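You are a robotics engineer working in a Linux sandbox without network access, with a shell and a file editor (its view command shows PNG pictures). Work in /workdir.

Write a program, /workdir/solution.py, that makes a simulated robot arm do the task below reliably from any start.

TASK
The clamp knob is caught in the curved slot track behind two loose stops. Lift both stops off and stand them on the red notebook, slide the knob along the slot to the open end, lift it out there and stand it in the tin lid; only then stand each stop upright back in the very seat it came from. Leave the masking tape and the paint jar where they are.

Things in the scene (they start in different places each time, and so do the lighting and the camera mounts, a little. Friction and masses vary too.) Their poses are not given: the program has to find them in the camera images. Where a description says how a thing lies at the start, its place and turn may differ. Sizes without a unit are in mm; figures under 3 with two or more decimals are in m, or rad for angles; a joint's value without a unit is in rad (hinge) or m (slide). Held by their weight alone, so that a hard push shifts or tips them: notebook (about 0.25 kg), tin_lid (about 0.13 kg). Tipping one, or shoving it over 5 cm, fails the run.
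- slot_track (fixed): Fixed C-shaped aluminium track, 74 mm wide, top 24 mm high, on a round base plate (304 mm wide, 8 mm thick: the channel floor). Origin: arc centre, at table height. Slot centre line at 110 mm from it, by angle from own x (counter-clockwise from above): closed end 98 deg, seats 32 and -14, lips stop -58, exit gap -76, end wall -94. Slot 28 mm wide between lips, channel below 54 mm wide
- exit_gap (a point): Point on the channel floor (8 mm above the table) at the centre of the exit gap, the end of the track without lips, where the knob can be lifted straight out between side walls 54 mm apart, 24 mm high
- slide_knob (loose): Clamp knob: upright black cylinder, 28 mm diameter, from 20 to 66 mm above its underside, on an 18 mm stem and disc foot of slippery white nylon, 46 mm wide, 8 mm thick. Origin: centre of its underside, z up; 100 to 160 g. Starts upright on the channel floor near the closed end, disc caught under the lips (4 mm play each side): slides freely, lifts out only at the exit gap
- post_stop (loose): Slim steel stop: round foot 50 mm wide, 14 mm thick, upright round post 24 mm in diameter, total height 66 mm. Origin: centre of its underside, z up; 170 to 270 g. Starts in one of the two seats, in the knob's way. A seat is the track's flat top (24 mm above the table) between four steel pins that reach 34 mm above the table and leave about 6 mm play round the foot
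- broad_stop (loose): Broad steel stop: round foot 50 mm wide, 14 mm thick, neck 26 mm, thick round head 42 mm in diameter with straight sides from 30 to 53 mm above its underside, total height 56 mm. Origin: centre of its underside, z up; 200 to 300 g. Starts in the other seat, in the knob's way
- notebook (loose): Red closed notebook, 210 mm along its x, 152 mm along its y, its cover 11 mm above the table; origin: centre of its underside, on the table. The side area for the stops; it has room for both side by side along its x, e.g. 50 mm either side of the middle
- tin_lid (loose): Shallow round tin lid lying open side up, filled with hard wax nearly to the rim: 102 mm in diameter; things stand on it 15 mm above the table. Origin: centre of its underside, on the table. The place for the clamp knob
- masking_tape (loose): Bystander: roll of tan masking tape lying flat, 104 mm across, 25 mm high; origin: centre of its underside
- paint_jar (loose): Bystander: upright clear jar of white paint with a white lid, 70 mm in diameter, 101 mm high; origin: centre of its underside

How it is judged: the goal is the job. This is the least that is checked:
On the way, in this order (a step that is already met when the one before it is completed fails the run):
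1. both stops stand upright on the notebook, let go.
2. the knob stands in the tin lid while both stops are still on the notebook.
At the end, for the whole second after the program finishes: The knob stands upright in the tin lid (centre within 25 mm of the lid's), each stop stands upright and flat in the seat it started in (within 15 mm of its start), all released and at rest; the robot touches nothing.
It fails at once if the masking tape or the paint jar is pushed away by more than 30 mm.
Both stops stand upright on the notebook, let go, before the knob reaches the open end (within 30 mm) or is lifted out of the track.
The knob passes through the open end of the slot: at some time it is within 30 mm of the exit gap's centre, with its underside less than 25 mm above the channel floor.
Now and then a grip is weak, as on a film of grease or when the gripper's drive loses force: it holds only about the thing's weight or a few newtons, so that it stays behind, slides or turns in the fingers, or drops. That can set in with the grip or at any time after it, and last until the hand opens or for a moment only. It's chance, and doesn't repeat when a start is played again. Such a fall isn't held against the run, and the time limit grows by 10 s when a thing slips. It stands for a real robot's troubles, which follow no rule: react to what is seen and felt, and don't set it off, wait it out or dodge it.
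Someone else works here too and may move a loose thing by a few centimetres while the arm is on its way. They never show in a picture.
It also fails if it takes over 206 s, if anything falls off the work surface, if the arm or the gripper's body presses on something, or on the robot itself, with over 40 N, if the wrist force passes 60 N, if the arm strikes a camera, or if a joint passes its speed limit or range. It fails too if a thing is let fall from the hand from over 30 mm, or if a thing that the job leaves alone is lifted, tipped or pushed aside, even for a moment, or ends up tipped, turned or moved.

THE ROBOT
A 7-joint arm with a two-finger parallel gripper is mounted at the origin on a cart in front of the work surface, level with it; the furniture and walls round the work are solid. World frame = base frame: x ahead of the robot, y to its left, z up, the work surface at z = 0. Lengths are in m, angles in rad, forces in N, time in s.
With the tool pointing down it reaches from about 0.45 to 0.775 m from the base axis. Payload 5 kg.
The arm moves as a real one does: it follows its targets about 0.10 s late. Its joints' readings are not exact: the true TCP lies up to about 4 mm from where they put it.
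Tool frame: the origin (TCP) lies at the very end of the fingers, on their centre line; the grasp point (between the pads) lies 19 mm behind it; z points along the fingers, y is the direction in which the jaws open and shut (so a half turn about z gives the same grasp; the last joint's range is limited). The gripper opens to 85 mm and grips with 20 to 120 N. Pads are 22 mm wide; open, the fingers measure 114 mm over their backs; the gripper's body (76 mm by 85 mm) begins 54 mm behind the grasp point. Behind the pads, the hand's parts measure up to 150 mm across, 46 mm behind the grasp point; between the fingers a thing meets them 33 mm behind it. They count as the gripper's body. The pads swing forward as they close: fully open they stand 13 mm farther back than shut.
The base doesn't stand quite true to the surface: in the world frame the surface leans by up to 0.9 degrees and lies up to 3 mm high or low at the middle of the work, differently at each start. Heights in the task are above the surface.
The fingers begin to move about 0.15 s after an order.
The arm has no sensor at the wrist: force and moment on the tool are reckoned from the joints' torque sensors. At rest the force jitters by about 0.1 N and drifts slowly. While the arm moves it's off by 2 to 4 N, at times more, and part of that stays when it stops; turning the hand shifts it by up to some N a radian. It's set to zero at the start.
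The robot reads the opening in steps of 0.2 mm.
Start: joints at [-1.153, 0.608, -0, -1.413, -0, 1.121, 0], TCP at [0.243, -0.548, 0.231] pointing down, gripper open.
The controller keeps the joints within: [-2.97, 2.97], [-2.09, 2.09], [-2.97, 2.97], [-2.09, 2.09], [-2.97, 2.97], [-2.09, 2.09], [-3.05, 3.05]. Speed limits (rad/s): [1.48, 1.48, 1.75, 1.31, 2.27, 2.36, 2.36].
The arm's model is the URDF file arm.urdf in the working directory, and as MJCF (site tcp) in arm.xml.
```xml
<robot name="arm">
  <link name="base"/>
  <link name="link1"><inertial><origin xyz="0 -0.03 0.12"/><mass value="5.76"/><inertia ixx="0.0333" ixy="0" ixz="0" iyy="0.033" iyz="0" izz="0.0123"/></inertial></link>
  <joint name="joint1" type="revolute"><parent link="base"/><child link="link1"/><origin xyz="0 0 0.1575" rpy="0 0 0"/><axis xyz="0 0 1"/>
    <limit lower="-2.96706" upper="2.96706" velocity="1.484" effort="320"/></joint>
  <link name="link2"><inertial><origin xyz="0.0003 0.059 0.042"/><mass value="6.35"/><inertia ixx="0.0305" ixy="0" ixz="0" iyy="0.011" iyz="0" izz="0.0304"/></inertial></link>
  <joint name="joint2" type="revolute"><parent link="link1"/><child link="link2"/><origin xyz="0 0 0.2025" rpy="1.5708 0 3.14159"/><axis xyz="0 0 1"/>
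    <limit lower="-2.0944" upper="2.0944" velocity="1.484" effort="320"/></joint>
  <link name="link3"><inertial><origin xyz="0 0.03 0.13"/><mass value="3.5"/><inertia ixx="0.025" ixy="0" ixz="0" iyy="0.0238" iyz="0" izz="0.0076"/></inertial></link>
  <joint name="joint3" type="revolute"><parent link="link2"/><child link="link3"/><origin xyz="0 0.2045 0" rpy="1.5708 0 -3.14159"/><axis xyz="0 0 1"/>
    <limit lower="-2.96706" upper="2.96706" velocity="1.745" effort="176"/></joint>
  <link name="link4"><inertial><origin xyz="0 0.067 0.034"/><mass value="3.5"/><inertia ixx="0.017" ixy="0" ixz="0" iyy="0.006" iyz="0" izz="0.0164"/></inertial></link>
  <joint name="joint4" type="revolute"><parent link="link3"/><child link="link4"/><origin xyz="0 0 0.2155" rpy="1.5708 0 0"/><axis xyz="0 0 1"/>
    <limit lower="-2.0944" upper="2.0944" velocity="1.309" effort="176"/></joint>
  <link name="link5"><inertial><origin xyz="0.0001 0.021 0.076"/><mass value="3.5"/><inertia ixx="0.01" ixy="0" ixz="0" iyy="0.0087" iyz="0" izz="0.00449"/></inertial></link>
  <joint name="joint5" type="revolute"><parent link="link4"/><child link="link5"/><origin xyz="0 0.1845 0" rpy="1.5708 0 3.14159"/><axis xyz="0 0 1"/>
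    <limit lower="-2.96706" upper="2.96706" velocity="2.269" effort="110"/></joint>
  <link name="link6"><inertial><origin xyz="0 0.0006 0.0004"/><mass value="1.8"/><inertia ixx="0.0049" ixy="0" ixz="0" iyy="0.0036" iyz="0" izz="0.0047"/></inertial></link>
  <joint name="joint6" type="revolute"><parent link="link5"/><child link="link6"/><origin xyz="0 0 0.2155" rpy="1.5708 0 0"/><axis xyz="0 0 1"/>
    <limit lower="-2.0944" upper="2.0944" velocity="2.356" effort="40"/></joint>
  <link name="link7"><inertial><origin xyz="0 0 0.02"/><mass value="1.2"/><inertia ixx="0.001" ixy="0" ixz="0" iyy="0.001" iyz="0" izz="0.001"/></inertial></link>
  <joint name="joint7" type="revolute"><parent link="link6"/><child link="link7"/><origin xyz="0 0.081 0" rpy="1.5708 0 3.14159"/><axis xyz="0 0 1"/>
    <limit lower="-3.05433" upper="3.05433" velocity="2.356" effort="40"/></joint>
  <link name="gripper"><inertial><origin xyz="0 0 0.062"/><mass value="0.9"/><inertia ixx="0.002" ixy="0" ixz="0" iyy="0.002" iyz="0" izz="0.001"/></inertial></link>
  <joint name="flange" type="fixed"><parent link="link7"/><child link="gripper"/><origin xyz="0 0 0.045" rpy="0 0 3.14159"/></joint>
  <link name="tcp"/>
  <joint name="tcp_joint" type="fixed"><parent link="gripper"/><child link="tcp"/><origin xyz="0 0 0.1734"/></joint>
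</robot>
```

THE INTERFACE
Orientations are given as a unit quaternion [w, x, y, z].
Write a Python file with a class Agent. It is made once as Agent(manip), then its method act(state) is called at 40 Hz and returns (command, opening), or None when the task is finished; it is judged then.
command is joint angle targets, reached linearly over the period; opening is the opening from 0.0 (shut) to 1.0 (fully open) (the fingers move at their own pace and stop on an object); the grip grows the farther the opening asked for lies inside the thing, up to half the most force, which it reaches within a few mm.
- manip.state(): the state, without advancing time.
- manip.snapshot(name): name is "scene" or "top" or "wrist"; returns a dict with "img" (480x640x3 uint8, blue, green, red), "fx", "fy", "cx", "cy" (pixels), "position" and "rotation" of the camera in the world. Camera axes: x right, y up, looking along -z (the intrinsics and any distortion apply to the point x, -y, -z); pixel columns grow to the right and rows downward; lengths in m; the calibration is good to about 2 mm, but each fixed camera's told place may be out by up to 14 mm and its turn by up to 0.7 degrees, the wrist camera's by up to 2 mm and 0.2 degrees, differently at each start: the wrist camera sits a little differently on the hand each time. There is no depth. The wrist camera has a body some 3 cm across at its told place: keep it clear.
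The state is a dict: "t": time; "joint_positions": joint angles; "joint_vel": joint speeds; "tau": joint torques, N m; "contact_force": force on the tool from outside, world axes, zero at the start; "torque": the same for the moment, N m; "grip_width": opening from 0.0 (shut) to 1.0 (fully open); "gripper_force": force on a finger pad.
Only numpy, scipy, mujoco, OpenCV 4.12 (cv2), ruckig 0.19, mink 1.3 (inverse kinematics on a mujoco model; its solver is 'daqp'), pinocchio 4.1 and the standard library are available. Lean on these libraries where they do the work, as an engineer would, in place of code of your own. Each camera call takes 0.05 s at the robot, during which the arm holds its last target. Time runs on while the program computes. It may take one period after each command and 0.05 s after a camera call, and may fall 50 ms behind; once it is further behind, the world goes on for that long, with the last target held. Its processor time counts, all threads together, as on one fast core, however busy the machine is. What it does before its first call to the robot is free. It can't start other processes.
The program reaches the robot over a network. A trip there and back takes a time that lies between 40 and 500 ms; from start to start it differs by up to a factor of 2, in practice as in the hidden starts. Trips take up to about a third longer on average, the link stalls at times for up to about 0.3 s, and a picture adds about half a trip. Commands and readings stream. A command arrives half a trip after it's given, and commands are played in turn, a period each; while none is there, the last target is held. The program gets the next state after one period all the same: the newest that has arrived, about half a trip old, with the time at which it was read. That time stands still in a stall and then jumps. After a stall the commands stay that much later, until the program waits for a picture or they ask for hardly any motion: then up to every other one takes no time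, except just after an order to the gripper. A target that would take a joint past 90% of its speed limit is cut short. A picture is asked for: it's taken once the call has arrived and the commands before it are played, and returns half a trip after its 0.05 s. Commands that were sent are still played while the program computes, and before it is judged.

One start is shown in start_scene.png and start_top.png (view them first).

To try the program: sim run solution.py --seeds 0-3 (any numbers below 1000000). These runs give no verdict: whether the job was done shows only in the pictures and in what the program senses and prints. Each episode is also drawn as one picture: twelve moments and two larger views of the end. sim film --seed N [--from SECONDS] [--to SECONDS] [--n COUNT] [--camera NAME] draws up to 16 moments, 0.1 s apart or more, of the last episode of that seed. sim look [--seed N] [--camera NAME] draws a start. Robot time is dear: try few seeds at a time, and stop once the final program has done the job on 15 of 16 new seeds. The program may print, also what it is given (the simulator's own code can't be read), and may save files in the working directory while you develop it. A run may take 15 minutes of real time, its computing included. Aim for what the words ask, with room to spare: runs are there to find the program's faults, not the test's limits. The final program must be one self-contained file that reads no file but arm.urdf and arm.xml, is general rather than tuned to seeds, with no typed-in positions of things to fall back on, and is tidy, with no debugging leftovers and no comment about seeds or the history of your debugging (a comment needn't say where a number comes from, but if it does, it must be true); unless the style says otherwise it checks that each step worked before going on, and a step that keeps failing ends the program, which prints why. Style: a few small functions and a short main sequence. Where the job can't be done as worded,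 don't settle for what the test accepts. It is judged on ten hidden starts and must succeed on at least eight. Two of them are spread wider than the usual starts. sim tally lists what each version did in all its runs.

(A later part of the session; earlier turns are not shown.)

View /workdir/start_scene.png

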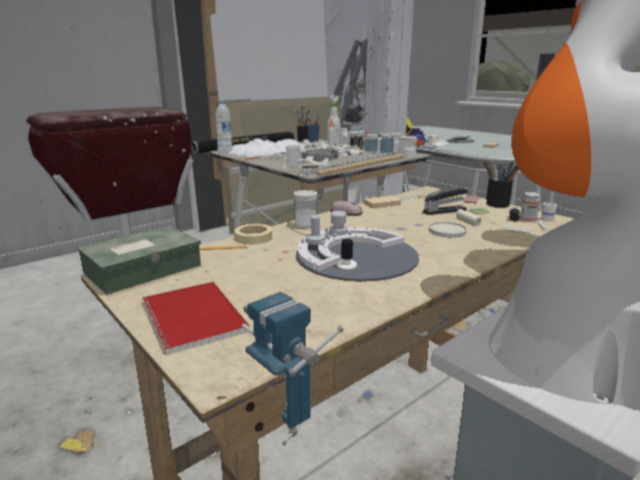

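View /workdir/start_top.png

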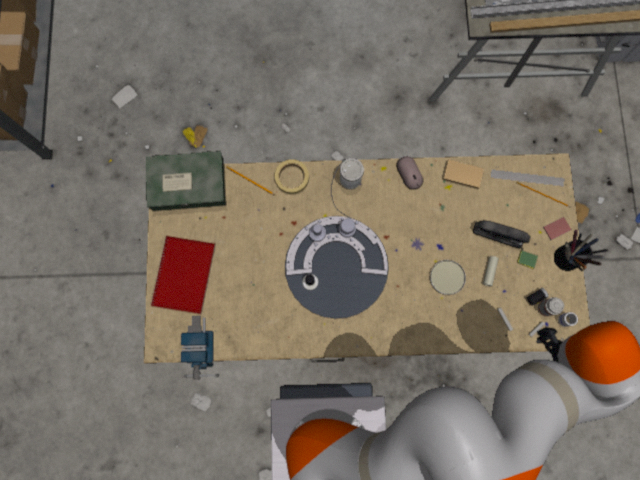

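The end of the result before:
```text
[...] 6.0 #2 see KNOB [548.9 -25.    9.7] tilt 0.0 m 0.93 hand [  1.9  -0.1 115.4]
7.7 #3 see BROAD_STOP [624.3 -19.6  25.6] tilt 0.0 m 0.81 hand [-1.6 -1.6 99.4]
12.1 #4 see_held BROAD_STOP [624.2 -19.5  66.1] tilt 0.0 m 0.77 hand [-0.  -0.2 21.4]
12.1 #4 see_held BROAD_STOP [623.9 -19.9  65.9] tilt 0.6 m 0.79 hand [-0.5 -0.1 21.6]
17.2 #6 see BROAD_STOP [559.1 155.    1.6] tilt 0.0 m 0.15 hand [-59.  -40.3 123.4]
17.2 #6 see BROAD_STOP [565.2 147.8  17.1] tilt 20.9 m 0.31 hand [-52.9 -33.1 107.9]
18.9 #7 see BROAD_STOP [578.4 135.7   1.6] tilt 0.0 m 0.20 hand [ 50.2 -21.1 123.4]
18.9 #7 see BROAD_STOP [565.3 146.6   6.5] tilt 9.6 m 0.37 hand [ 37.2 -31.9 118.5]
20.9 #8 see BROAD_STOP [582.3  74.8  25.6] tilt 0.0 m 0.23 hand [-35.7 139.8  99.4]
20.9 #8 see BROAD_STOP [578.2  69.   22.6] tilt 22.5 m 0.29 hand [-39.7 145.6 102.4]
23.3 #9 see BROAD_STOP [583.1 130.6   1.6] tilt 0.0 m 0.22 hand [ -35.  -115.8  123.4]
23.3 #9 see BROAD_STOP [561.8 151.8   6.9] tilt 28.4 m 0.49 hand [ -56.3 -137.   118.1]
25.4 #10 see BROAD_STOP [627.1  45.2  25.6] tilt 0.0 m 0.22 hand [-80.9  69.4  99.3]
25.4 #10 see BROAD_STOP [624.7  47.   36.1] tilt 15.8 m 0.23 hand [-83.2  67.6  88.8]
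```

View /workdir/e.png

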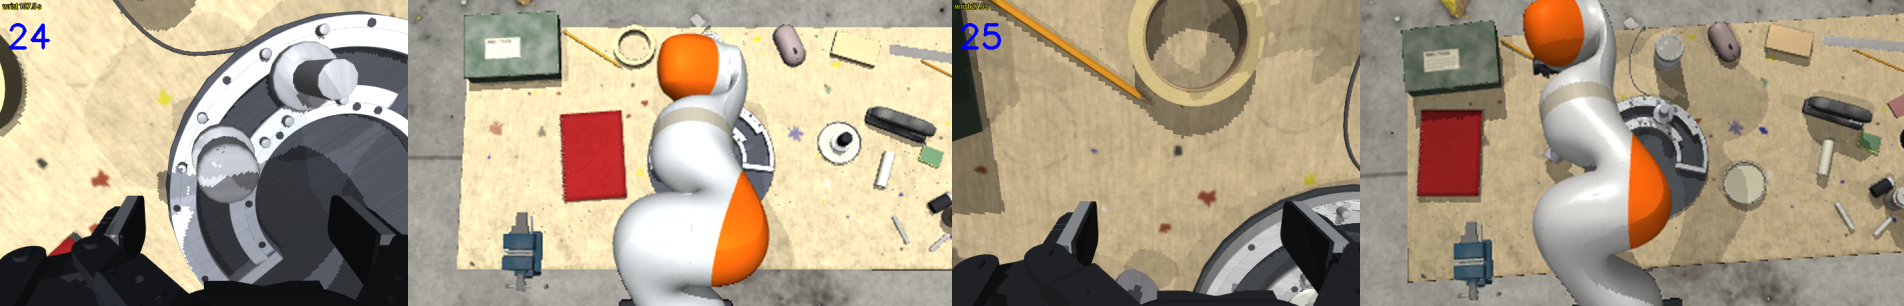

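```bash
cd /workdir; wc -l solution.py; awk 'length>120{print FILENAME": "FNR}' solution.py; cat solution.py | head -330
```

```bash
cd /workdir; tail -n +331 solution.py
```

```text
780 solution.py
"""Take the clamp knob out of the slot track and put the two stops back.

Things are found by fitting edge models to the pictures: roughly from the top camera, then
from the wrist camera just before each grasp, before each set-down and after each release.
"""
from collections import namedtuple
from contextlib import suppress

import cv2
import mink
import mujoco
import numpy as np
import ruckig
from scipy.optimize import least_squares
from scipy.spatial.transform import Rotation

MM = 1e-3
UP = np.array([0.0, 0.0, 1.0])

SLOT_RADIUS, PLATE_RADIUS, TRACK_WIDTH = 110 * MM, 152 * MM, 74 * MM
FLOOR, TRACK_TOP, NOTEBOOK_TOP, LID_TOP = 8 * MM, 24 * MM, 11 * MM, 15 * MM
CLOSED_END, NEAR_CLOSED_END, LIPS_END, EXIT_GAP, END_WALL = np.radians([98, 80, -58, -76, -94])
PIN_HEIGHT, WALL_HEIGHT = 10 * MM, TRACK_TOP - FLOOR
SEATS = np.radians([32, -14])
NOTEBOOK_HALF = np.array([105, 76]) * MM

PERIOD = 0.025
JAWS, GRASP_DEPTH = 85 * MM, 19 * MM
REACH = 0.425, 0.775
HOVER = 0.125  # height of the fingertips when the empty hand looks or travels
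CARRY = 0.065  # height of a carried thing's underside
TRIES = 4

Pose = namedtuple("Pose", "p R", defaults=[np.eye(3)])


class Trouble(Exception):
    """A step did not work."""


# ---------------------------------------------------------------- geometry

def turn(angle):
    return Rotation.from_rotvec(angle * UP).as_matrix()


def heading(angle):
    return np.stack([np.cos(angle), np.sin(angle), np.zeros_like(angle)], -1)


def unit(v):
    return v / (np.linalg.norm(v, axis=-1, keepdims=True) + 1e-12)


def at_height(p, z):
    return np.array([p[0], p[1], z])


def swung(pose, pivot, twist):
    R = Rotation.from_rotvec(twist).as_matrix()
    return Pose(pivot + R @ (pose.p - pivot), R @ pose.R)


def apart(a, b):
    return np.linalg.norm((a - b)[..., :2], axis=-1)


def lean(pose):
    """The rotation vector that tips the vertical onto the pose's z axis."""
    return unit(np.cross(UP, pose.R[:, 2])) * np.arccos(np.clip(pose.R[2, 2], -1, 1))


def disc(radius, step):
    """Level offsets on a square grid, out to a radius."""
    n = int(radius / step)
    grid = np.mgrid[-n:n + 1, -n:n + 1, 0:1].reshape(3, -1).T * step
    return grid[np.linalg.norm(grid, axis=1) <= radius]


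# ---------------------------------------------------------------- vision

class Round:
    """A stack of cylinders, each given as (diameter, bottom, top) in mm."""

    def __init__(self, *cylinders):
        self.cylinders = np.array(cylinders) * [0.49 * MM, MM, MM]  # faceted, so they look 2% slimmer

    def edges(self, eye):
        """Points and tangents of the edges seen from eye, all in the own frame."""
        points, tangents = [], []
        for radius, low, high in self.cylinders:
            out = heading(np.linspace(0, 2 * np.pi, 48, endpoint=False))
            for z in (low, high):
                points.append(radius * out + z * UP)
                tangents.append(np.cross(UP, out))
            graze = np.arccos(min(1, radius / np.hypot(*eye[:2])))
            heights = np.arange(low + 2 * MM, high, 4 * MM)[:, None]
            for side in (graze, -graze) if graze > 0.5 else ():
                points.append(radius * heading(np.arctan2(eye[1], eye[0]) + side) + heights * UP)
                tangents.append(np.ones_like(heights) * UP)
        points, tangents = np.vstack(points), np.vstack(tangents)
        seen = ~self.hides(points, eye)
        return points[seen], tangents[seen]

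    def hides(self, points, eye):
        ray = eye - points
        nearest = -np.sum(points[:, :2] * ray[:, :2], 1) / np.sum(ray[:, :2] ** 2, 1)
        hidden = np.zeros(len(points), bool)
        for radius, low, high in self.cylinders:
            ends = np.sort((np.array([[low], [high]]) - points[:, 2]) / ray[:, 2], 0).clip(0, 1)
            closest = points + np.clip(nearest, *ends)[:, None] * ray
            hidden |= (ends[1] - ends[0] > 1e-6) & (np.hypot(*closest.T[:2]) < radius - 0.05 * MM)
        return hidden


class Track:
    """Upper edges of the slot track and its base plate."""

    def __init__(self):
        points, normals = [], []
        for radius, facing, start, end, z in [(147, 1, -94, 98, 24), (73, -1, -94, 98, 24),
                                              (124, -1, -58, 98, 24), (96, 1, -58, 98, 24),
                                              (137, -1, -94, -58, 24), (83, 1, -94, -58, 24),
                                              (151, 1, 110, 255, 8)]:
            out = heading(np.radians(np.arange(start + 1, end, 2)))
            points.append((radius * out + z * UP) * MM)
            normals.append(facing * out)
        for angle, facing, inner, outer, beyond in [(98, -1, 96, 124, 0), (98, 1, 73, 147, 11),
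                                                    (-94, 1, 83, 137, 0), (-94, -1, 73, 147, 11),
                                                    (-58, -1, 83, 96, 0), (-58, -1, 124, 137, 0)]:
            radii = np.arange(inner + 2, outer - 1, 2)[:, None]
            out, normal = heading(np.radians([angle, angle + 90 * facing]))
            points.append((radii * out + beyond * normal + 24 * UP) * MM)
            normals.append(np.ones_like(radii) * normal)
        self.points, self.normals = np.vstack(points), np.vstack(normals)

    def edges(self, eye):
        """Only edges whose wall faces away from eye: they look sharp in any light."""
        sharp = np.sum(unit(eye - self.points) * self.normals, 1) < 0.03
        return self.points[sharp], np.cross(UP, self.normals[sharp])


class View:
    """A picture, its camera and its edges (of log brightness, so shadows keep theirs)."""

    def __init__(self, shot):
        self.img = shot["img"].astype(np.float32)
        self.eye = np.array(shot["position"])
        self.R = Rotation.from_quat(shot["rotation"], scalar_first=True).as_matrix() * [1, -1, -1]
        self.focal = np.array([shot["fx"], shot["fy"]])
        self.centre = np.array([shot["cx"], shot["cy"]])
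        smooth = cv2.GaussianBlur(self.img, (0, 0), 0.8)
        gx, gy = (cv2.Sobel(smooth, -1, *order, scale=1 / 8) for order in ((1, 0), (0, 1)))
        self.slope = gx, gy
        gx, gy = gx / (smooth + 20), gy / (smooth + 20)
        tensor = np.dstack([(gx * gx - gy * gy).mean(2), (2 * gx * gy).mean(2)])
        self.grain = tensor / ((gx * gx + gy * gy).mean(2, keepdims=True) + 0.012 ** 2)

    def project(self, points):
        local = (points - self.eye) @ self.R
        return local[..., :2] / local[..., 2:] * self.focal + self.centre

    def on_plane(self, pixels, z):
        rays = np.c_[(pixels - self.centre) / self.focal, np.ones(len(pixels))] @ self.R.T
        return self.eye + rays * (z - self.eye[2]) / rays[:, 2:]

    def outline(self, shape, pose):
        """World points on the shape's edges, and the edges' normals in the picture."""
        points, tangents = shape.edges((self.eye - pose.p) @ pose.R)
        points = points @ pose.R.T + pose.p
        along = unit(self.project(points + MM * tangents @ pose.R.T) - self.project(points))
        return points, along[:, ::-1] * [1, -1]


def sample(image, pixels):
    return cv2.remap(image, pixels.astype(np.float32), None, cv2.INTER_LINEAR)


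def agreement(view, shape, pose, shifts=np.zeros((1, 3))):
    """For each shift of the pose, how well the outline lies on edges: 0 by chance, 1 at best."""
    points, normals = view.outline(shape, pose)
    nx, ny = normals.T
    wanted = np.c_[nx * nx - ny * ny, 2 * nx * ny] / len(points)
    return np.concatenate([np.einsum("spk,pk->s", sample(view.grain, view.project(points + part[:, None])), wanted)
                           for part in np.array_split(shifts, len(shifts) // 1000 + 1)])


def search(view, shape, poses, shifts):
    """The best of all poses, each tried with all shifts."""
    scores = np.array([agreement(view, shape, pose, shifts) for pose in poses])
    i, j = np.unravel_index(scores.argmax(), scores.shape)
    return Pose(poses[i].p + shifts[j], poses[i].R)


def nearest_edges(view, pixels, normals, reach):
    """Where an edge crosses each normal within reach pixels, and whether one does."""
    steps = np.arange(-reach, reach + 0.1, 0.25)
    line = pixels[:, None] + steps[:, None] * normals[:, None]
    gx, gy = (sample(g, line) for g in view.slope)
    nx, ny = normals.T[:, :, None, None]
    across, along = (np.linalg.norm(g, axis=2) for g in (gx * nx + gy * ny, gx * ny - gy * nx))
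    across = cv2.GaussianBlur(across, (9, 1), 2)
    peak = (across >= np.roll(across, 1, 1)) & (across > np.roll(across, -1, 1)) & (across > 2 * along + 1)
    peak[:, [0, -1]] = False
    merit = peak * np.sqrt(across) * np.exp(-(steps / reach) ** 2)
    return line[np.arange(len(line)), merit.argmax(1)], peak.any(1)


def refine(view, shape, pose, shift=(10, 10, 0.1), angle=(0.02, 0.02, 0.02)):
    """Fit the pose to the edges; shift (mm) and angle (deg) say how far out it is likely to be."""
    spread = np.r_[np.array(shift) * MM, np.radians(angle)]
    start, change = pose, np.zeros(6)

    def changed(x):
        return Pose(start.p + (x * spread)[:3], Rotation.from_rotvec((x * spread)[3:]).as_matrix() @ start.R)

    def misfit(x):
        p, R = changed(x)
        return np.r_[np.sum((view.project(own @ R.T + p) - edges) * normals, 1)[found] / 2, x / 2]

    for reach in (8, 5, 3, 3):
        points, normals = view.outline(shape, pose)
        edges, found = nearest_edges(view, view.project(points), normals, reach)
        own = (points - pose.p) @ pose.R
        change = least_squares(misfit, change, loss="soft_l1", f_scale=0.3, max_nfev=12).x
        pose = changed(change)
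    return pose, agreement(view, shape, pose)[0]


TRACK = Track()
PLATE = Round((308, 7, 8))
LID = Round((102, 15, 16))
JAR = Round((70, 0, 101))
POST_STOP = Round((49, 0, 14), (23, 14, 66))
BROAD_STOP = Round((50, 1, 14), (26, 14, 31), (42, 31, 53))
KNOB = Round((46, 3, 6), (18, 6, 24), (27, 24, 62))


def redness(view):
    """+1 where the picture shows the notebook's red, -1 where it shows the tan bench, else 0."""
    blue, green, red = cv2.blur(view.img, (3, 3)).transpose(2, 0, 1)
    is_red = (red > 2 * green + 10) & (green < blue + 0.15 * red)
    is_bench = (green > 1.1 * blue + 5) & (red < 1.5 * green)
    return is_red.astype(float) - is_bench


def find_notebook(view):
    blobs, _ = cv2.findContours(np.uint8(redness(view) > 0), cv2.RETR_EXTERNAL, cv2.CHAIN_APPROX_NONE)
    for blob in blobs:
        centre, size, angle = cv2.minAreaRect(np.float32(view.on_plane(blob[:, 0], NOTEBOOK_TOP)[:, :2]))
        if np.allclose(sorted(size, reverse=True), 2 * NOTEBOOK_HALF, atol=0.04):
            yaw = (angle + 90 * (size[0] < size[1]) + 90) % 180 - 90
            return Pose(at_height(centre, 0), turn(np.radians(yaw)))
    raise Trouble("the notebook is not in sight")


def follow_notebook(view, guess):
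    """The least move of the notebook that explains where the picture is red."""
    pixels = np.mgrid[0:640:10, 0:480:10].reshape(2, -1).T
    points, votes = view.on_plane(pixels, guess.p[2] + NOTEBOOK_TOP), redness(view)[pixels[:, 1], pixels[:, 0]]
    if np.sum(votes > 0) < 100:
        raise Trouble("the notebook is not under the hand")
    points, votes = points[votes != 0], votes[votes != 0]
    steps, options = np.arange(-80, 81) * MM, []
    for angle in np.radians(range(-20, 21)):
        R = turn(angle) @ guess.R
        own = (points - guess.p) @ R
        in_length, in_width = (abs(own[:, k] - steps[:, None]) < NOTEBOOK_HALF[k] for k in (0, 1))
        merit = (in_length * votes) @ in_width.T - 200 * np.hypot(steps, steps[:, None]) - 20 * abs(angle)
        i, j = np.unravel_index(merit.argmax(), merit.shape)
        options.append((merit[i, j], Pose(guess.p + R @ [steps[i], steps[j], 0], R)))
    return max(options, key=lambda option: option[0])[1]


def find_lid(view, around, radius):
    """A rim of the lid's size round a smooth inside (the tape roll has a hole)."""
    shifts = disc(radius, max(1.5 * MM, radius / 200))
    rim = agreement(view, LID, Pose(around), shifts)
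    best = np.argsort(-rim)[:100]
    inside = view.project(around + shifts[best, None] + disc(0.042, 0.004) + LID_TOP * UP)
    colours = sample(view.img, inside) + 1
    rough = np.mean(np.hypot(*(sample(g, inside) for g in view.slope)) / colours > 0.03, (1, 2))
    return Pose(around + shifts[best[np.argmax(rim[best] - rough)]])


def find_knob(view, track):
    """The place on the base plate that is darkest and most like the knob."""
    middle, shifts = Pose(track.p + FLOOR * UP), disc(PLATE_RADIUS, 2 * MM)
    body = middle.p + shifts[:, None] + disc(0.008, 0.004) + 0.05 * UP
    brightness = np.log(sample(view.img, view.project(body)).mean((1, 2)) + 10)
    return middle.p + shifts[np.argmax(agreement(view, KNOB, middle, shifts) - 0.3 * brightness)]


# ---------------------------------------------------------------- the scene

class Thing:
    """A stop or the knob; hold is the height (mm) above its underside at which the fingers end."""

    def __init__(self, name, shape, hold):
        self.name, self.shape, self.hold = name, shape, hold * MM
        self.width = 2 * shape.cylinders[-1, 0]
        self.pose = None
        self.in_hand = None  # pose in the tool frame
        self.seat = None  # angle of the seat a stop came from
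        self.in_slot = False
        self.fed_in = False  # put into the exit gap, but not yet taken to the closed end


class Scene:
    """Where everything was last seen."""

    def __init__(self, top):
        ahead = np.array([np.mean(REACH), 0, 0])
        plate = search(top, PLATE, [Pose(ahead)], disc(0.38, 0.004))
        self.track = search(top, TRACK, [Pose(plate.p, turn(a)) for a in np.radians(range(0, 360, 2))],
                            disc(0.006, 0.002))
        self.notebook = find_notebook(top)
        self.lid = find_lid(top, ahead, 0.6)
        near = plate.p + disc(0.42, 0.003)
        vacant = (apart(near, plate.p) > 0.18) & (apart(near, self.lid.p) > 0.1) & (apart(near, self.notebook.p) > 0.14)
        self.jar = search(top, JAR, [plate], near[vacant] - plate.p)
        self.stops = [Thing("post stop", POST_STOP, 24), Thing("broad stop", BROAD_STOP, 21)]
        self.knob = Thing("knob", KNOB, 33)

    def on_slot(self, angle, z):
        return self.track.p + (SLOT_RADIUS * heading(angle) + z * UP) @ self.track.R.T

    def slot_angle(self, p):
        own = (p - self.track.p) @ self.track.R
        return np.arctan2(own[..., 1], own[..., 0])
```

```text

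    def support(self, thing, p):
        """Height at which the thing would stand at each place."""
        radius, angle = apart(p, self.track.p), self.slot_angle(p)
        on_lips = (abs(radius - SLOT_RADIUS) < TRACK_WIDTH / 2) & (angle > LIPS_END) & (angle < CLOSED_END)
        on_notebook = np.all(abs((p - self.notebook.p) @ self.notebook.R)[..., :2] < NOTEBOOK_HALF, -1)
        on_lid = apart(p, self.lid.p) < LID.cylinders[0, 0]
        return np.select([on_lips & (not thing.in_slot), radius < PLATE_RADIUS, on_notebook, on_lid],
                         [self.track.p[2] + TRACK_TOP, self.track.p[2] + FLOOR,
                          self.notebook.p[2] + NOTEBOOK_TOP, self.lid.p[2] + LID_TOP], self.track.p[2])

    def in_channel(self, p):
        return (abs(apart(p, self.track.p) - SLOT_RADIUS) < 0.015 and END_WALL < self.slot_angle(p) < CLOSED_END
                and p[2] < self.track.p[2] + (FLOOR + TRACK_TOP) / 2)

    def clearance(self, thing, points):
        """Distance of each point from the nearest tall thing but this one."""
        tall = [(t.pose.p, 0.025) for t in self.stops + [self.knob] if t is not thing] + [(self.jar.p, 0.05)]
        return np.min([apart(points, p) - radius for p, radius in tall], 0)

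    def see_track(self, view):
        """Correct the track's place for this part of the workspace; a part of it in view will do."""
        pose, match = refine(view, TRACK, self.track, (5, 5, 0.1))
        if match < 0.08:
            raise Trouble("the track is not in sight")
        self.track = pose

    def see(self, view, thing, radius):
        """Look for the thing near where it was, upright or leaning on an edge; True if it is seen."""
        places = thing.pose.p + disc(radius, 1.5 * MM)
        places[:, 2] = self.support(thing, places)
        places = places[self.clearance(thing, places) > 0.015]
        pose = search(view, thing.shape, [Pose(thing.pose.p)], places - thing.pose.p)
        pose, match = refine(view, thing.shape, search(view, thing.shape, [pose], disc(0.01, MM)))
        if match < 0.65 and not thing.in_slot:
            leaning = [swung(Pose(pose.p + z * UP), pose.p + 0.04 * UP, angle * axis) for z in (-0.006, 0.004, 0.014)
                       for angle in (0.2, 0.4) for axis in heading(np.radians(range(0, 360, 30)))]
            other = search(view, thing.shape, leaning, disc(0.02, 1.5 * MM))
            other, other_match = refine(view, thing.shape, other, (5, 5, 3), (5, 5, 5))
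            if other_match > max(0.55, match + 0.1):
                pose, match = other, other_match
        if match < 0.45:
            return False
        thing.pose, thing.in_slot = pose, thing is self.knob and self.in_channel(pose.p)
        return True


# Places to stand a thing: it must end within `tolerance` of spot() and is lowered past `rim` by feel.

class Notebook:
    """A spot on the notebook, about `along` from its middle."""
    tolerance, rim = 0.02, 0.008

    def __init__(self, scene, thing, along):
        self.scene, self.thing, self.along = scene, thing, along

    def see(self, view):
        self.scene.notebook = follow_notebook(view, self.scene.notebook)

    def felt_at(self, z):
        self.scene.notebook.p[2] = z - NOTEBOOK_TOP

    def spot(self):
        offsets = np.linspace(-0.05, 0.05, 11)
        spots = self.scene.notebook.p + offsets[:, None] * self.scene.notebook.R[:, 0]
        room = np.minimum(self.scene.clearance(self.thing, spots), 0.06)
        return spots[np.argmax(room - 0.1 * abs(offsets - self.along))]


class Lid:
    """The middle of the tin lid."""
    tolerance, rim = 0.012, 0.008

    def __init__(self, scene):
        self.scene = scene

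    def see(self, view):
        pose, match = refine(view, LID, find_lid(view, self.scene.lid.p, 0.08))
        if match < 0.25:
            raise Trouble("the tin lid is not under the hand")
        self.scene.lid = pose

    def felt_at(self, z):
        self.scene.lid.p[2] = z - LID_TOP

    def spot(self):
        return self.scene.lid.p


class OnTrack:
    """A seat between its pins, or the exit gap between its walls."""
    tolerance = 0.006

    def __init__(self, scene, angle, height, rim):
        self.scene, self.angle, self.height, self.rim = scene, angle, height, rim

    def see(self, view):
        self.scene.see_track(view)

    def felt_at(self, z):
        if z > self.spot()[2] + 0.7 * self.rim:
            raise Trouble("touched down too high, on a pin or a wall")

    def spot(self):
        return self.scene.on_slot(self.angle, self.height)


# ---------------------------------------------------------------- motion

def pointing_down(yaw):
    return turn(yaw) * [1, -1, -1]


class Arm:
    """Motions are generators that yield one command per period."""

    def __init__(self, manip):
        model = mujoco.MjModel.from_xml_path("arm.xml")
        model.jnt_range[:] *= 0.99
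        self.target, self.reading = mink.Configuration(model), mink.Configuration(model)
        self.tcp_task = mink.FrameTask("tcp", "site", 1.0, 0.3)
        self.elbow_task = mink.PostureTask(model, [0, 0, 0.01, 0, 0, 0, 0])
        self.elbow_task.set_target(np.zeros(7))
        self.manip, self.state = manip, manip.state()
        self.target.update(self.state["joint_positions"])
        self.pose, self.opening = self.measured(), 1.0
        self.free = self.force()  # the force reading just before the last grasp
        self.grip = None  # opening at which the fingers met the thing they hold
        self.held_at = self.pose  # where the hand last had hold of it

    def read(self, state):
        self.state = state
        if not self.dropped():
            self.held_at = self.measured()

    def measured(self):
        self.reading.update(self.state["joint_positions"])
        tcp = self.reading.get_transform_frame_to_world("tcp", "site")
        return Pose(tcp.translation(), tcp.rotation().as_matrix())

    def force(self):
        return np.array(self.state["contact_force"])

    def step(self, pose):
        self.pose = pose
        self.tcp_task.set_target(mink.SE3.from_rotation_and_translation(mink.SO3.from_matrix(pose.R), pose.p))
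        for _ in range(2):
            change = mink.solve_ik(self.target, [self.tcp_task, self.elbow_task], 1.0, "daqp", 1e-5)
            self.target.integrate_inplace(change, 1.0)
        return self.target.q, self.opening

    def settle(self):
        for _ in range(60):
            yield self.step(self.pose)
            if abs(self.state["joint_positions"] - self.target.q).max() < 5e-4:
                return

    def look(self, camera="wrist"):
        yield from self.settle()
        return View(self.manip.snapshot(camera))

    def dropped(self):
        return self.grip is not None and self.state["grip_width"] * JAWS < self.grip - 6 * MM

    def move(self, p, R=None, speed=0.3):
        """Go in a straight line; brake if the held thing leaves the fingers."""
        start = self.pose
        twist = Rotation.from_matrix((start.R if R is None else R) @ start.R.T).as_rotvec()
        length = max(np.linalg.norm(p - start.p), 0.25 * np.linalg.norm(twist), MM)
        for share in profile(length, speed, self.dropped):
            yield self.step(Pose(start.p + share * (p - start.p),
                                 Rotation.from_rotvec(share * twist).as_matrix() @ start.R))

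    def feel(self, rise, limit):
        """Creep up or down, never far ahead of the readings; True if a force of limit resists."""
        yield from self.settle()
        way, goal = np.sign(rise), self.pose.p[2] + rise
        free = self.free[2] if rise > 0 else min(self.force()[2], self.free[2] + 3)
        while way * (goal - self.measured().p[2]) > 0 and not self.dropped():
            if way * (free - self.force()[2]) > limit:
                yield self.step(Pose(at_height(self.pose.p, self.measured().p[2]), self.pose.R))
                return True
            ahead = way * (self.pose.p[2] - self.measured().p[2])
            yield self.step(Pose(self.pose.p + way * 0.1 * MM * UP * (ahead < 0.9 * MM), self.pose.R))
        return False

    def jaws(self, width, speed):
        """Bring the ordered opening to width, wait for the fingers to stop and return their opening."""
        steps = int(abs(width - self.opening * JAWS) / (speed * PERIOD)) + 2
        for opening in np.linspace(self.opening, min(1.0, width / JAWS), steps):
            self.opening = opening
            yield self.step(self.pose)
        since, last = self.state["t"] + 0.35, self.state["grip_width"]
        while self.state["t"] < since + 0.25:
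            yield self.step(self.pose)
            if abs(self.state["grip_width"] - last) > 0.005:
                since, last = max(since, self.state["t"]), self.state["grip_width"]
        return last * JAWS


def profile(length, speed, abort):
    """Jerk-limited progress from 0 to 1 along a path; brakes early once abort() is true."""
    planner, ask, out = ruckig.Ruckig(1, PERIOD), ruckig.InputParameter(1), ruckig.OutputParameter(1)
    ask.target_position, ask.max_velocity, ask.max_acceleration, ask.max_jerk = [length], [speed], [0.6], [4.0]
    while True:
        if abort():
            ask.control_interface = ruckig.ControlInterface.Velocity
        result = planner.update(ask, out)
        yield out.new_position[0] / length
        if result != ruckig.Result.Working:
            return
        out.pass_to_input(ask)


# ---------------------------------------------------------------- steps of the job

def clear_grasp(scene, thing, p):
    """The least turn of the hand that keeps the open fingers clear of the neighbours."""
    yaws = np.radians(np.arange(-80, 81, 5))
    hand = p + np.linspace(-0.06, 0.06, 9)[:, None, None] * heading(yaws + np.pi / 2)
    room = scene.clearance(thing, hand).min(0)
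    return pointing_down(yaws[np.argmax(np.minimum(room, 0.035) - 0.005 * abs(yaws))])


def route(scene, thing, start, end):
    """Waypoints for a low carry round the tall things, or over them if there is no way round."""
    vias = np.vstack([end, at_height(scene.track.p, end[2]) + disc(0.22, 0.02)])
    paths = np.concatenate([np.linspace(start, vias, 30), np.linspace(vias, end, 30)])
    reach = apart(paths, 0)
    free = (scene.clearance(thing, paths).min(0) > 0.05) & (reach.max(0) < REACH[1]) & (reach.min(0) > REACH[0])
    if not free.any():
        return [start + 0.06 * UP, end + 0.06 * UP, end]
    return [vias[free][np.argmin((apart(start, vias) + apart(vias, end))[free])], end]


def survey(arm):
    """Find everything from above, then measure the track and tell the stops apart from close by."""
    top = yield from arm.look("top")
    scene = Scene(top)
    rough = scene.track
    yield from arm.move(rough.p + [0.05, 0, 0.2], pointing_down(0))
    view = yield from arm.look()
    turns = [Pose(rough.p, turn(a) @ rough.R) for a in np.radians(range(-6, 7))]
    scene.track, match = refine(view, TRACK, search(view, TRACK, turns, disc(0.06, 0.002)),
                                (10, 10, 3), (0.02, 0.02, 2))
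    if match < 0.4:
        raise Trouble("the track is not in sight")
    top_error = scene.track.p - rough.p
    scene.notebook, scene.lid, scene.jar = (Pose(p + top_error, R) for p, R in (scene.notebook, scene.lid, scene.jar))

    def likeness(seats):
        return sum(agreement(view, stop.shape, Pose(scene.on_slot(seat, TRACK_TOP)), disc(0.008, MM / 2)).max()
                   for stop, seat in zip(scene.stops, seats))

    for stop, seat in zip(scene.stops, max(SEATS, SEATS[::-1], key=likeness)):
        stop.seat, stop.pose = seat, Pose(scene.on_slot(seat, TRACK_TOP))
    scene.knob.pose = Pose(find_knob(top, rough) + top_error)
    scene.knob.in_slot = scene.in_channel(scene.knob.pose.p)
    yield from locate(arm, scene, scene.knob)
    return scene


def locate(arm, scene, thing):
    """Hover right over the thing and measure how it stands; returns the picture."""
    for offset in np.array([[0, 0, 0], [-0.09, 0, 0], [0, 0.1, 0], [0, -0.1, 0], [0.09, 0, 0]]):
        for _ in range(3):
            over = at_height(thing.pose.p + offset, 0)
            over = unit(over) * np.clip(apart(over, 0), *REACH) + HOVER * UP
            yield from arm.move(over, clear_grasp(scene, thing, over))
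            view = yield from arm.look()
            if not scene.see(view, thing, 0.18 if offset.any() else 0.08):
                break
            if apart(thing.pose.p, over) < 0.02:
                return view
            offset = np.zeros(3)
    raise Trouble(f"the {thing.name} is not seen standing anywhere near; it may have fallen over")


def grasp(arm, thing):
    """Come down along the thing's axis and close gently on it."""
    above = swung(Pose(at_height(thing.pose.p, HOVER), arm.pose.R), thing.pose.p, lean(thing.pose))
    arm.opening = min(1.0, (thing.width + 0.045) / JAWS)
    yield from arm.move(*above)
    yield from arm.move(thing.pose.p + thing.hold * thing.pose.R[:, 2], speed=0.1)
    yield from arm.settle()
    arm.free, arm.opening = arm.force(), (thing.width + 0.012) / JAWS
    width = yield from arm.jaws(thing.width - 0.01, speed=0.025)
    if abs(width - thing.width) > 4 * MM:
        raise Trouble(f"the fingers missed the {thing.name}")
    arm.grip, thing.in_hand = width, Pose((thing.pose.p - arm.pose.p) @ arm.pose.R, arm.pose.R.T @ thing.pose.R)


def see_held(arm, thing):
    """Measure whether the thing has slid or swung in the fingers; returns the picture."""
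    view = yield from arm.look()
    hand, shape = arm.held_at, thing.shape
    thing.pose = Pose(hand.p + hand.R @ thing.in_hand.p, hand.R @ thing.in_hand.R)
    if arm.dropped():
        raise Trouble(f"the {thing.name} slipped out of the fingers")
    kept, kept_match = refine(view, shape, search(view, shape, [thing.pose], disc(3 * MM, MM / 2)))
    pads = hand.p - GRASP_DEPTH * hand.R[:, 2]
    swings = [swung(Pose(thing.pose.p + hand.R[:, 1] * ((kept.p - thing.pose.p) @ hand.R[:, 1]), kept.R),
                    pads, angle * hand.R[:, 1]) for angle in np.radians(range(-21, 22, 7))]
    slides = np.mgrid[-10:11, 0:1, -20:36:2].reshape(3, -1).T * MM @ hand.R.T
    slid, slid_match = refine(view, shape, search(view, shape, swings, slides), (3, 3, 3), (1, 1, 1))
    has_slid = slid_match > kept_match + 0.1 and np.linalg.norm(slid.p - kept.p) > 4 * MM
    thing.pose = slid if has_slid else kept
    thing.in_hand = Pose((thing.pose.p - hand.p) @ hand.R, hand.R.T @ thing.pose.R)
    return view


def slide(arm, scene, knob, end):
    """Lead the knob along the slot to the angle end, giving way to the walls."""
    scene.see_track((yield from see_held(arm, knob)))
    start = scene.slot_angle(knob.pose.p)
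    offset = at_height(arm.pose.p - knob.pose.p, arm.pose.p[2] - scene.on_slot(start, 0)[2])
    yield from arm.move(scene.on_slot(start, 0) + offset, speed=0.01)
    yield from arm.settle()

    def stuck():
        return arm.dropped() or np.linalg.norm(arm.force() - arm.free) > 25

    for share in profile(abs(end - start) * SLOT_RADIUS + MM, 0.035, stuck):
        push = arm.force() - arm.free
        offset += 0.01 * MM * (push - push.clip([-8, -8, -6], [8, 8, 4]))
        yield arm.step(Pose(scene.on_slot(start + share * (end - start), 0) + offset, arm.pose.R))
    scene.see_track((yield from see_held(arm, knob)))
    miss = at_height(scene.on_slot(end, 0) - knob.pose.p, 0)
    if np.linalg.norm(miss) > 6 * MM:
        raise Trouble("the knob did not get to the end of the slot")
    yield from arm.move(arm.pose.p + miss, speed=0.01)


def slide_out(arm, scene, knob):
    """Slide the knob to the exit gap, just off the floor, and feel that it comes up freely there."""
    yield from arm.move(arm.pose.p + 2 * MM * UP, speed=0.01)
    if knob.fed_in:
        yield from slide(arm, scene, knob, NEAR_CLOSED_END)
        knob.fed_in = False
    yield from slide(arm, scene, knob, EXIT_GAP)
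    if (yield from arm.feel(0.008, limit=12)):
        raise Trouble("the knob catches in the exit gap")


def lift(arm, scene, thing):
    upright = swung(arm.pose, thing.pose.p, -lean(thing.pose))
    yield from arm.move(at_height(arm.pose.p, scene.track.p[2] + CARRY + thing.hold), speed=0.08)
    yield from arm.move(arm.pose.p, upright.R)
    yield from see_held(arm, thing)
    if thing.in_hand.p[2] > thing.hold + 0.01 or np.linalg.norm(lean(thing.pose)) > 0.2:
        raise Trouble(f"the {thing.name} slides in the fingers")
    thing.in_slot = False


def carry(arm, scene, thing, place):
    """Take the thing over the place and line the two up in one picture."""
    end = at_height(place.spot(), arm.pose.p[2])
    for point in route(scene, thing, arm.pose.p, end):
        yield from arm.move(point, clear_grasp(scene, thing, end), speed=0.18)
    for _ in range(5):
        place.see((yield from see_held(arm, thing)))
        miss = at_height(place.spot() - thing.pose.p, 0)
        upright = swung(arm.pose, thing.pose.p, -lean(thing.pose))
        yield from arm.move(upright.p + miss, upright.R, speed=0.1)
        if np.linalg.norm(miss) < place.tolerance:
            return
    raise Trouble(f"the {thing.name} does not line up with its place")


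def set_down(arm, scene, thing, rim):
    """Lower the held thing, the last stretch by feel, until it stands."""
    yield from see_held(arm, thing)
    gap = thing.pose.p[2] - scene.support(thing, thing.pose.p)
    doubt = rim + 0.003 + 0.01 * apart(thing.pose.p, scene.track.p)
    yield from arm.move(arm.pose.p - max(0, gap - doubt) * UP, speed=0.06)
    yield from arm.feel(-np.clip(gap, 0, doubt) - doubt, limit=3.5)
    yield from see_held(arm, thing)


def let_go(arm, thing):
    arm.grip = None
    yield from arm.jaws(thing.width + 0.035, speed=0.2)
    yield from arm.move(at_height(arm.pose.p, HOVER), speed=0.15)
    arm.opening = 1.0


def transfer(arm, scene, thing, place):
    """One try at moving the thing. On trouble it is stood down where it is, if it is still held."""
    try:
        yield from grasp(arm, thing)
        if thing.in_slot:
            yield from slide_out(arm, scene, thing)
        yield from lift(arm, scene, thing)
        yield from carry(arm, scene, thing, place)
        yield from set_down(arm, scene, thing, place.rim)
        place.felt_at(thing.pose.p[2])
    except Trouble as trouble:
        print(f"{arm.state['t']:.1f} s: {trouble}")
        if arm.grip is not None and not arm.dropped():
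            with suppress(Trouble):
                yield from set_down(arm, scene, thing, WALL_HEIGHT)
    yield from let_go(arm, thing)


def bring(arm, scene, thing, place):
    """Move the thing until it is seen standing upright and free in the place."""
    yield from locate(arm, scene, thing)
    for _ in range(TRIES):
        yield from transfer(arm, scene, thing, place)
        view = yield from locate(arm, scene, thing)
        if apart(thing.pose.p, place.spot()) < 0.04 and np.linalg.norm(lean(thing.pose)) < 0.07:
            place.see(view)
            if apart(thing.pose.p, place.spot()) < place.tolerance:
                return
        print(f"{arm.state['t']:.1f} s: the {thing.name} is not in its place yet")
    raise Trouble(f"moving the {thing.name} failed {TRIES} times")


def feed_in(arm, scene):
    """Put a knob that was found outside the slot into it, so that it can be slid the whole way."""
    print("The knob is not caught in the slot as described. Feeding it in to the closed end first.")
    yield from bring(arm, scene, scene.knob, OnTrack(scene, EXIT_GAP, FLOOR, WALL_HEIGHT))
    scene.knob.fed_in = True


def job(arm):
    scene = yield from survey(arm)
    stops = sorted(scene.stops, key=lambda stop: apart(stop.pose.p, scene.notebook.p))
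    for stop, along in zip(stops, (0.05, -0.05)):
        yield from bring(arm, scene, stop, Notebook(scene, stop, along))
    if not scene.knob.in_slot:
        yield from feed_in(arm, scene)
    yield from bring(arm, scene, scene.knob, Lid(scene))
    for stop in reversed(stops):
        yield from bring(arm, scene, stop, OnTrack(scene, stop.seat, TRACK_TOP, PIN_HEIGHT))
    print("Done: the knob stands in the lid and both stops are back in their seats.")


class Agent:
    def __init__(self, manip):
        self.arm = Arm(manip)
        self.commands = job(self.arm)

    def act(self, state):
        self.arm.read(state)
        try:
            return next(self.commands, None)
        except Trouble as trouble:
            print(f"Giving up: {trouble}")
            return None
```

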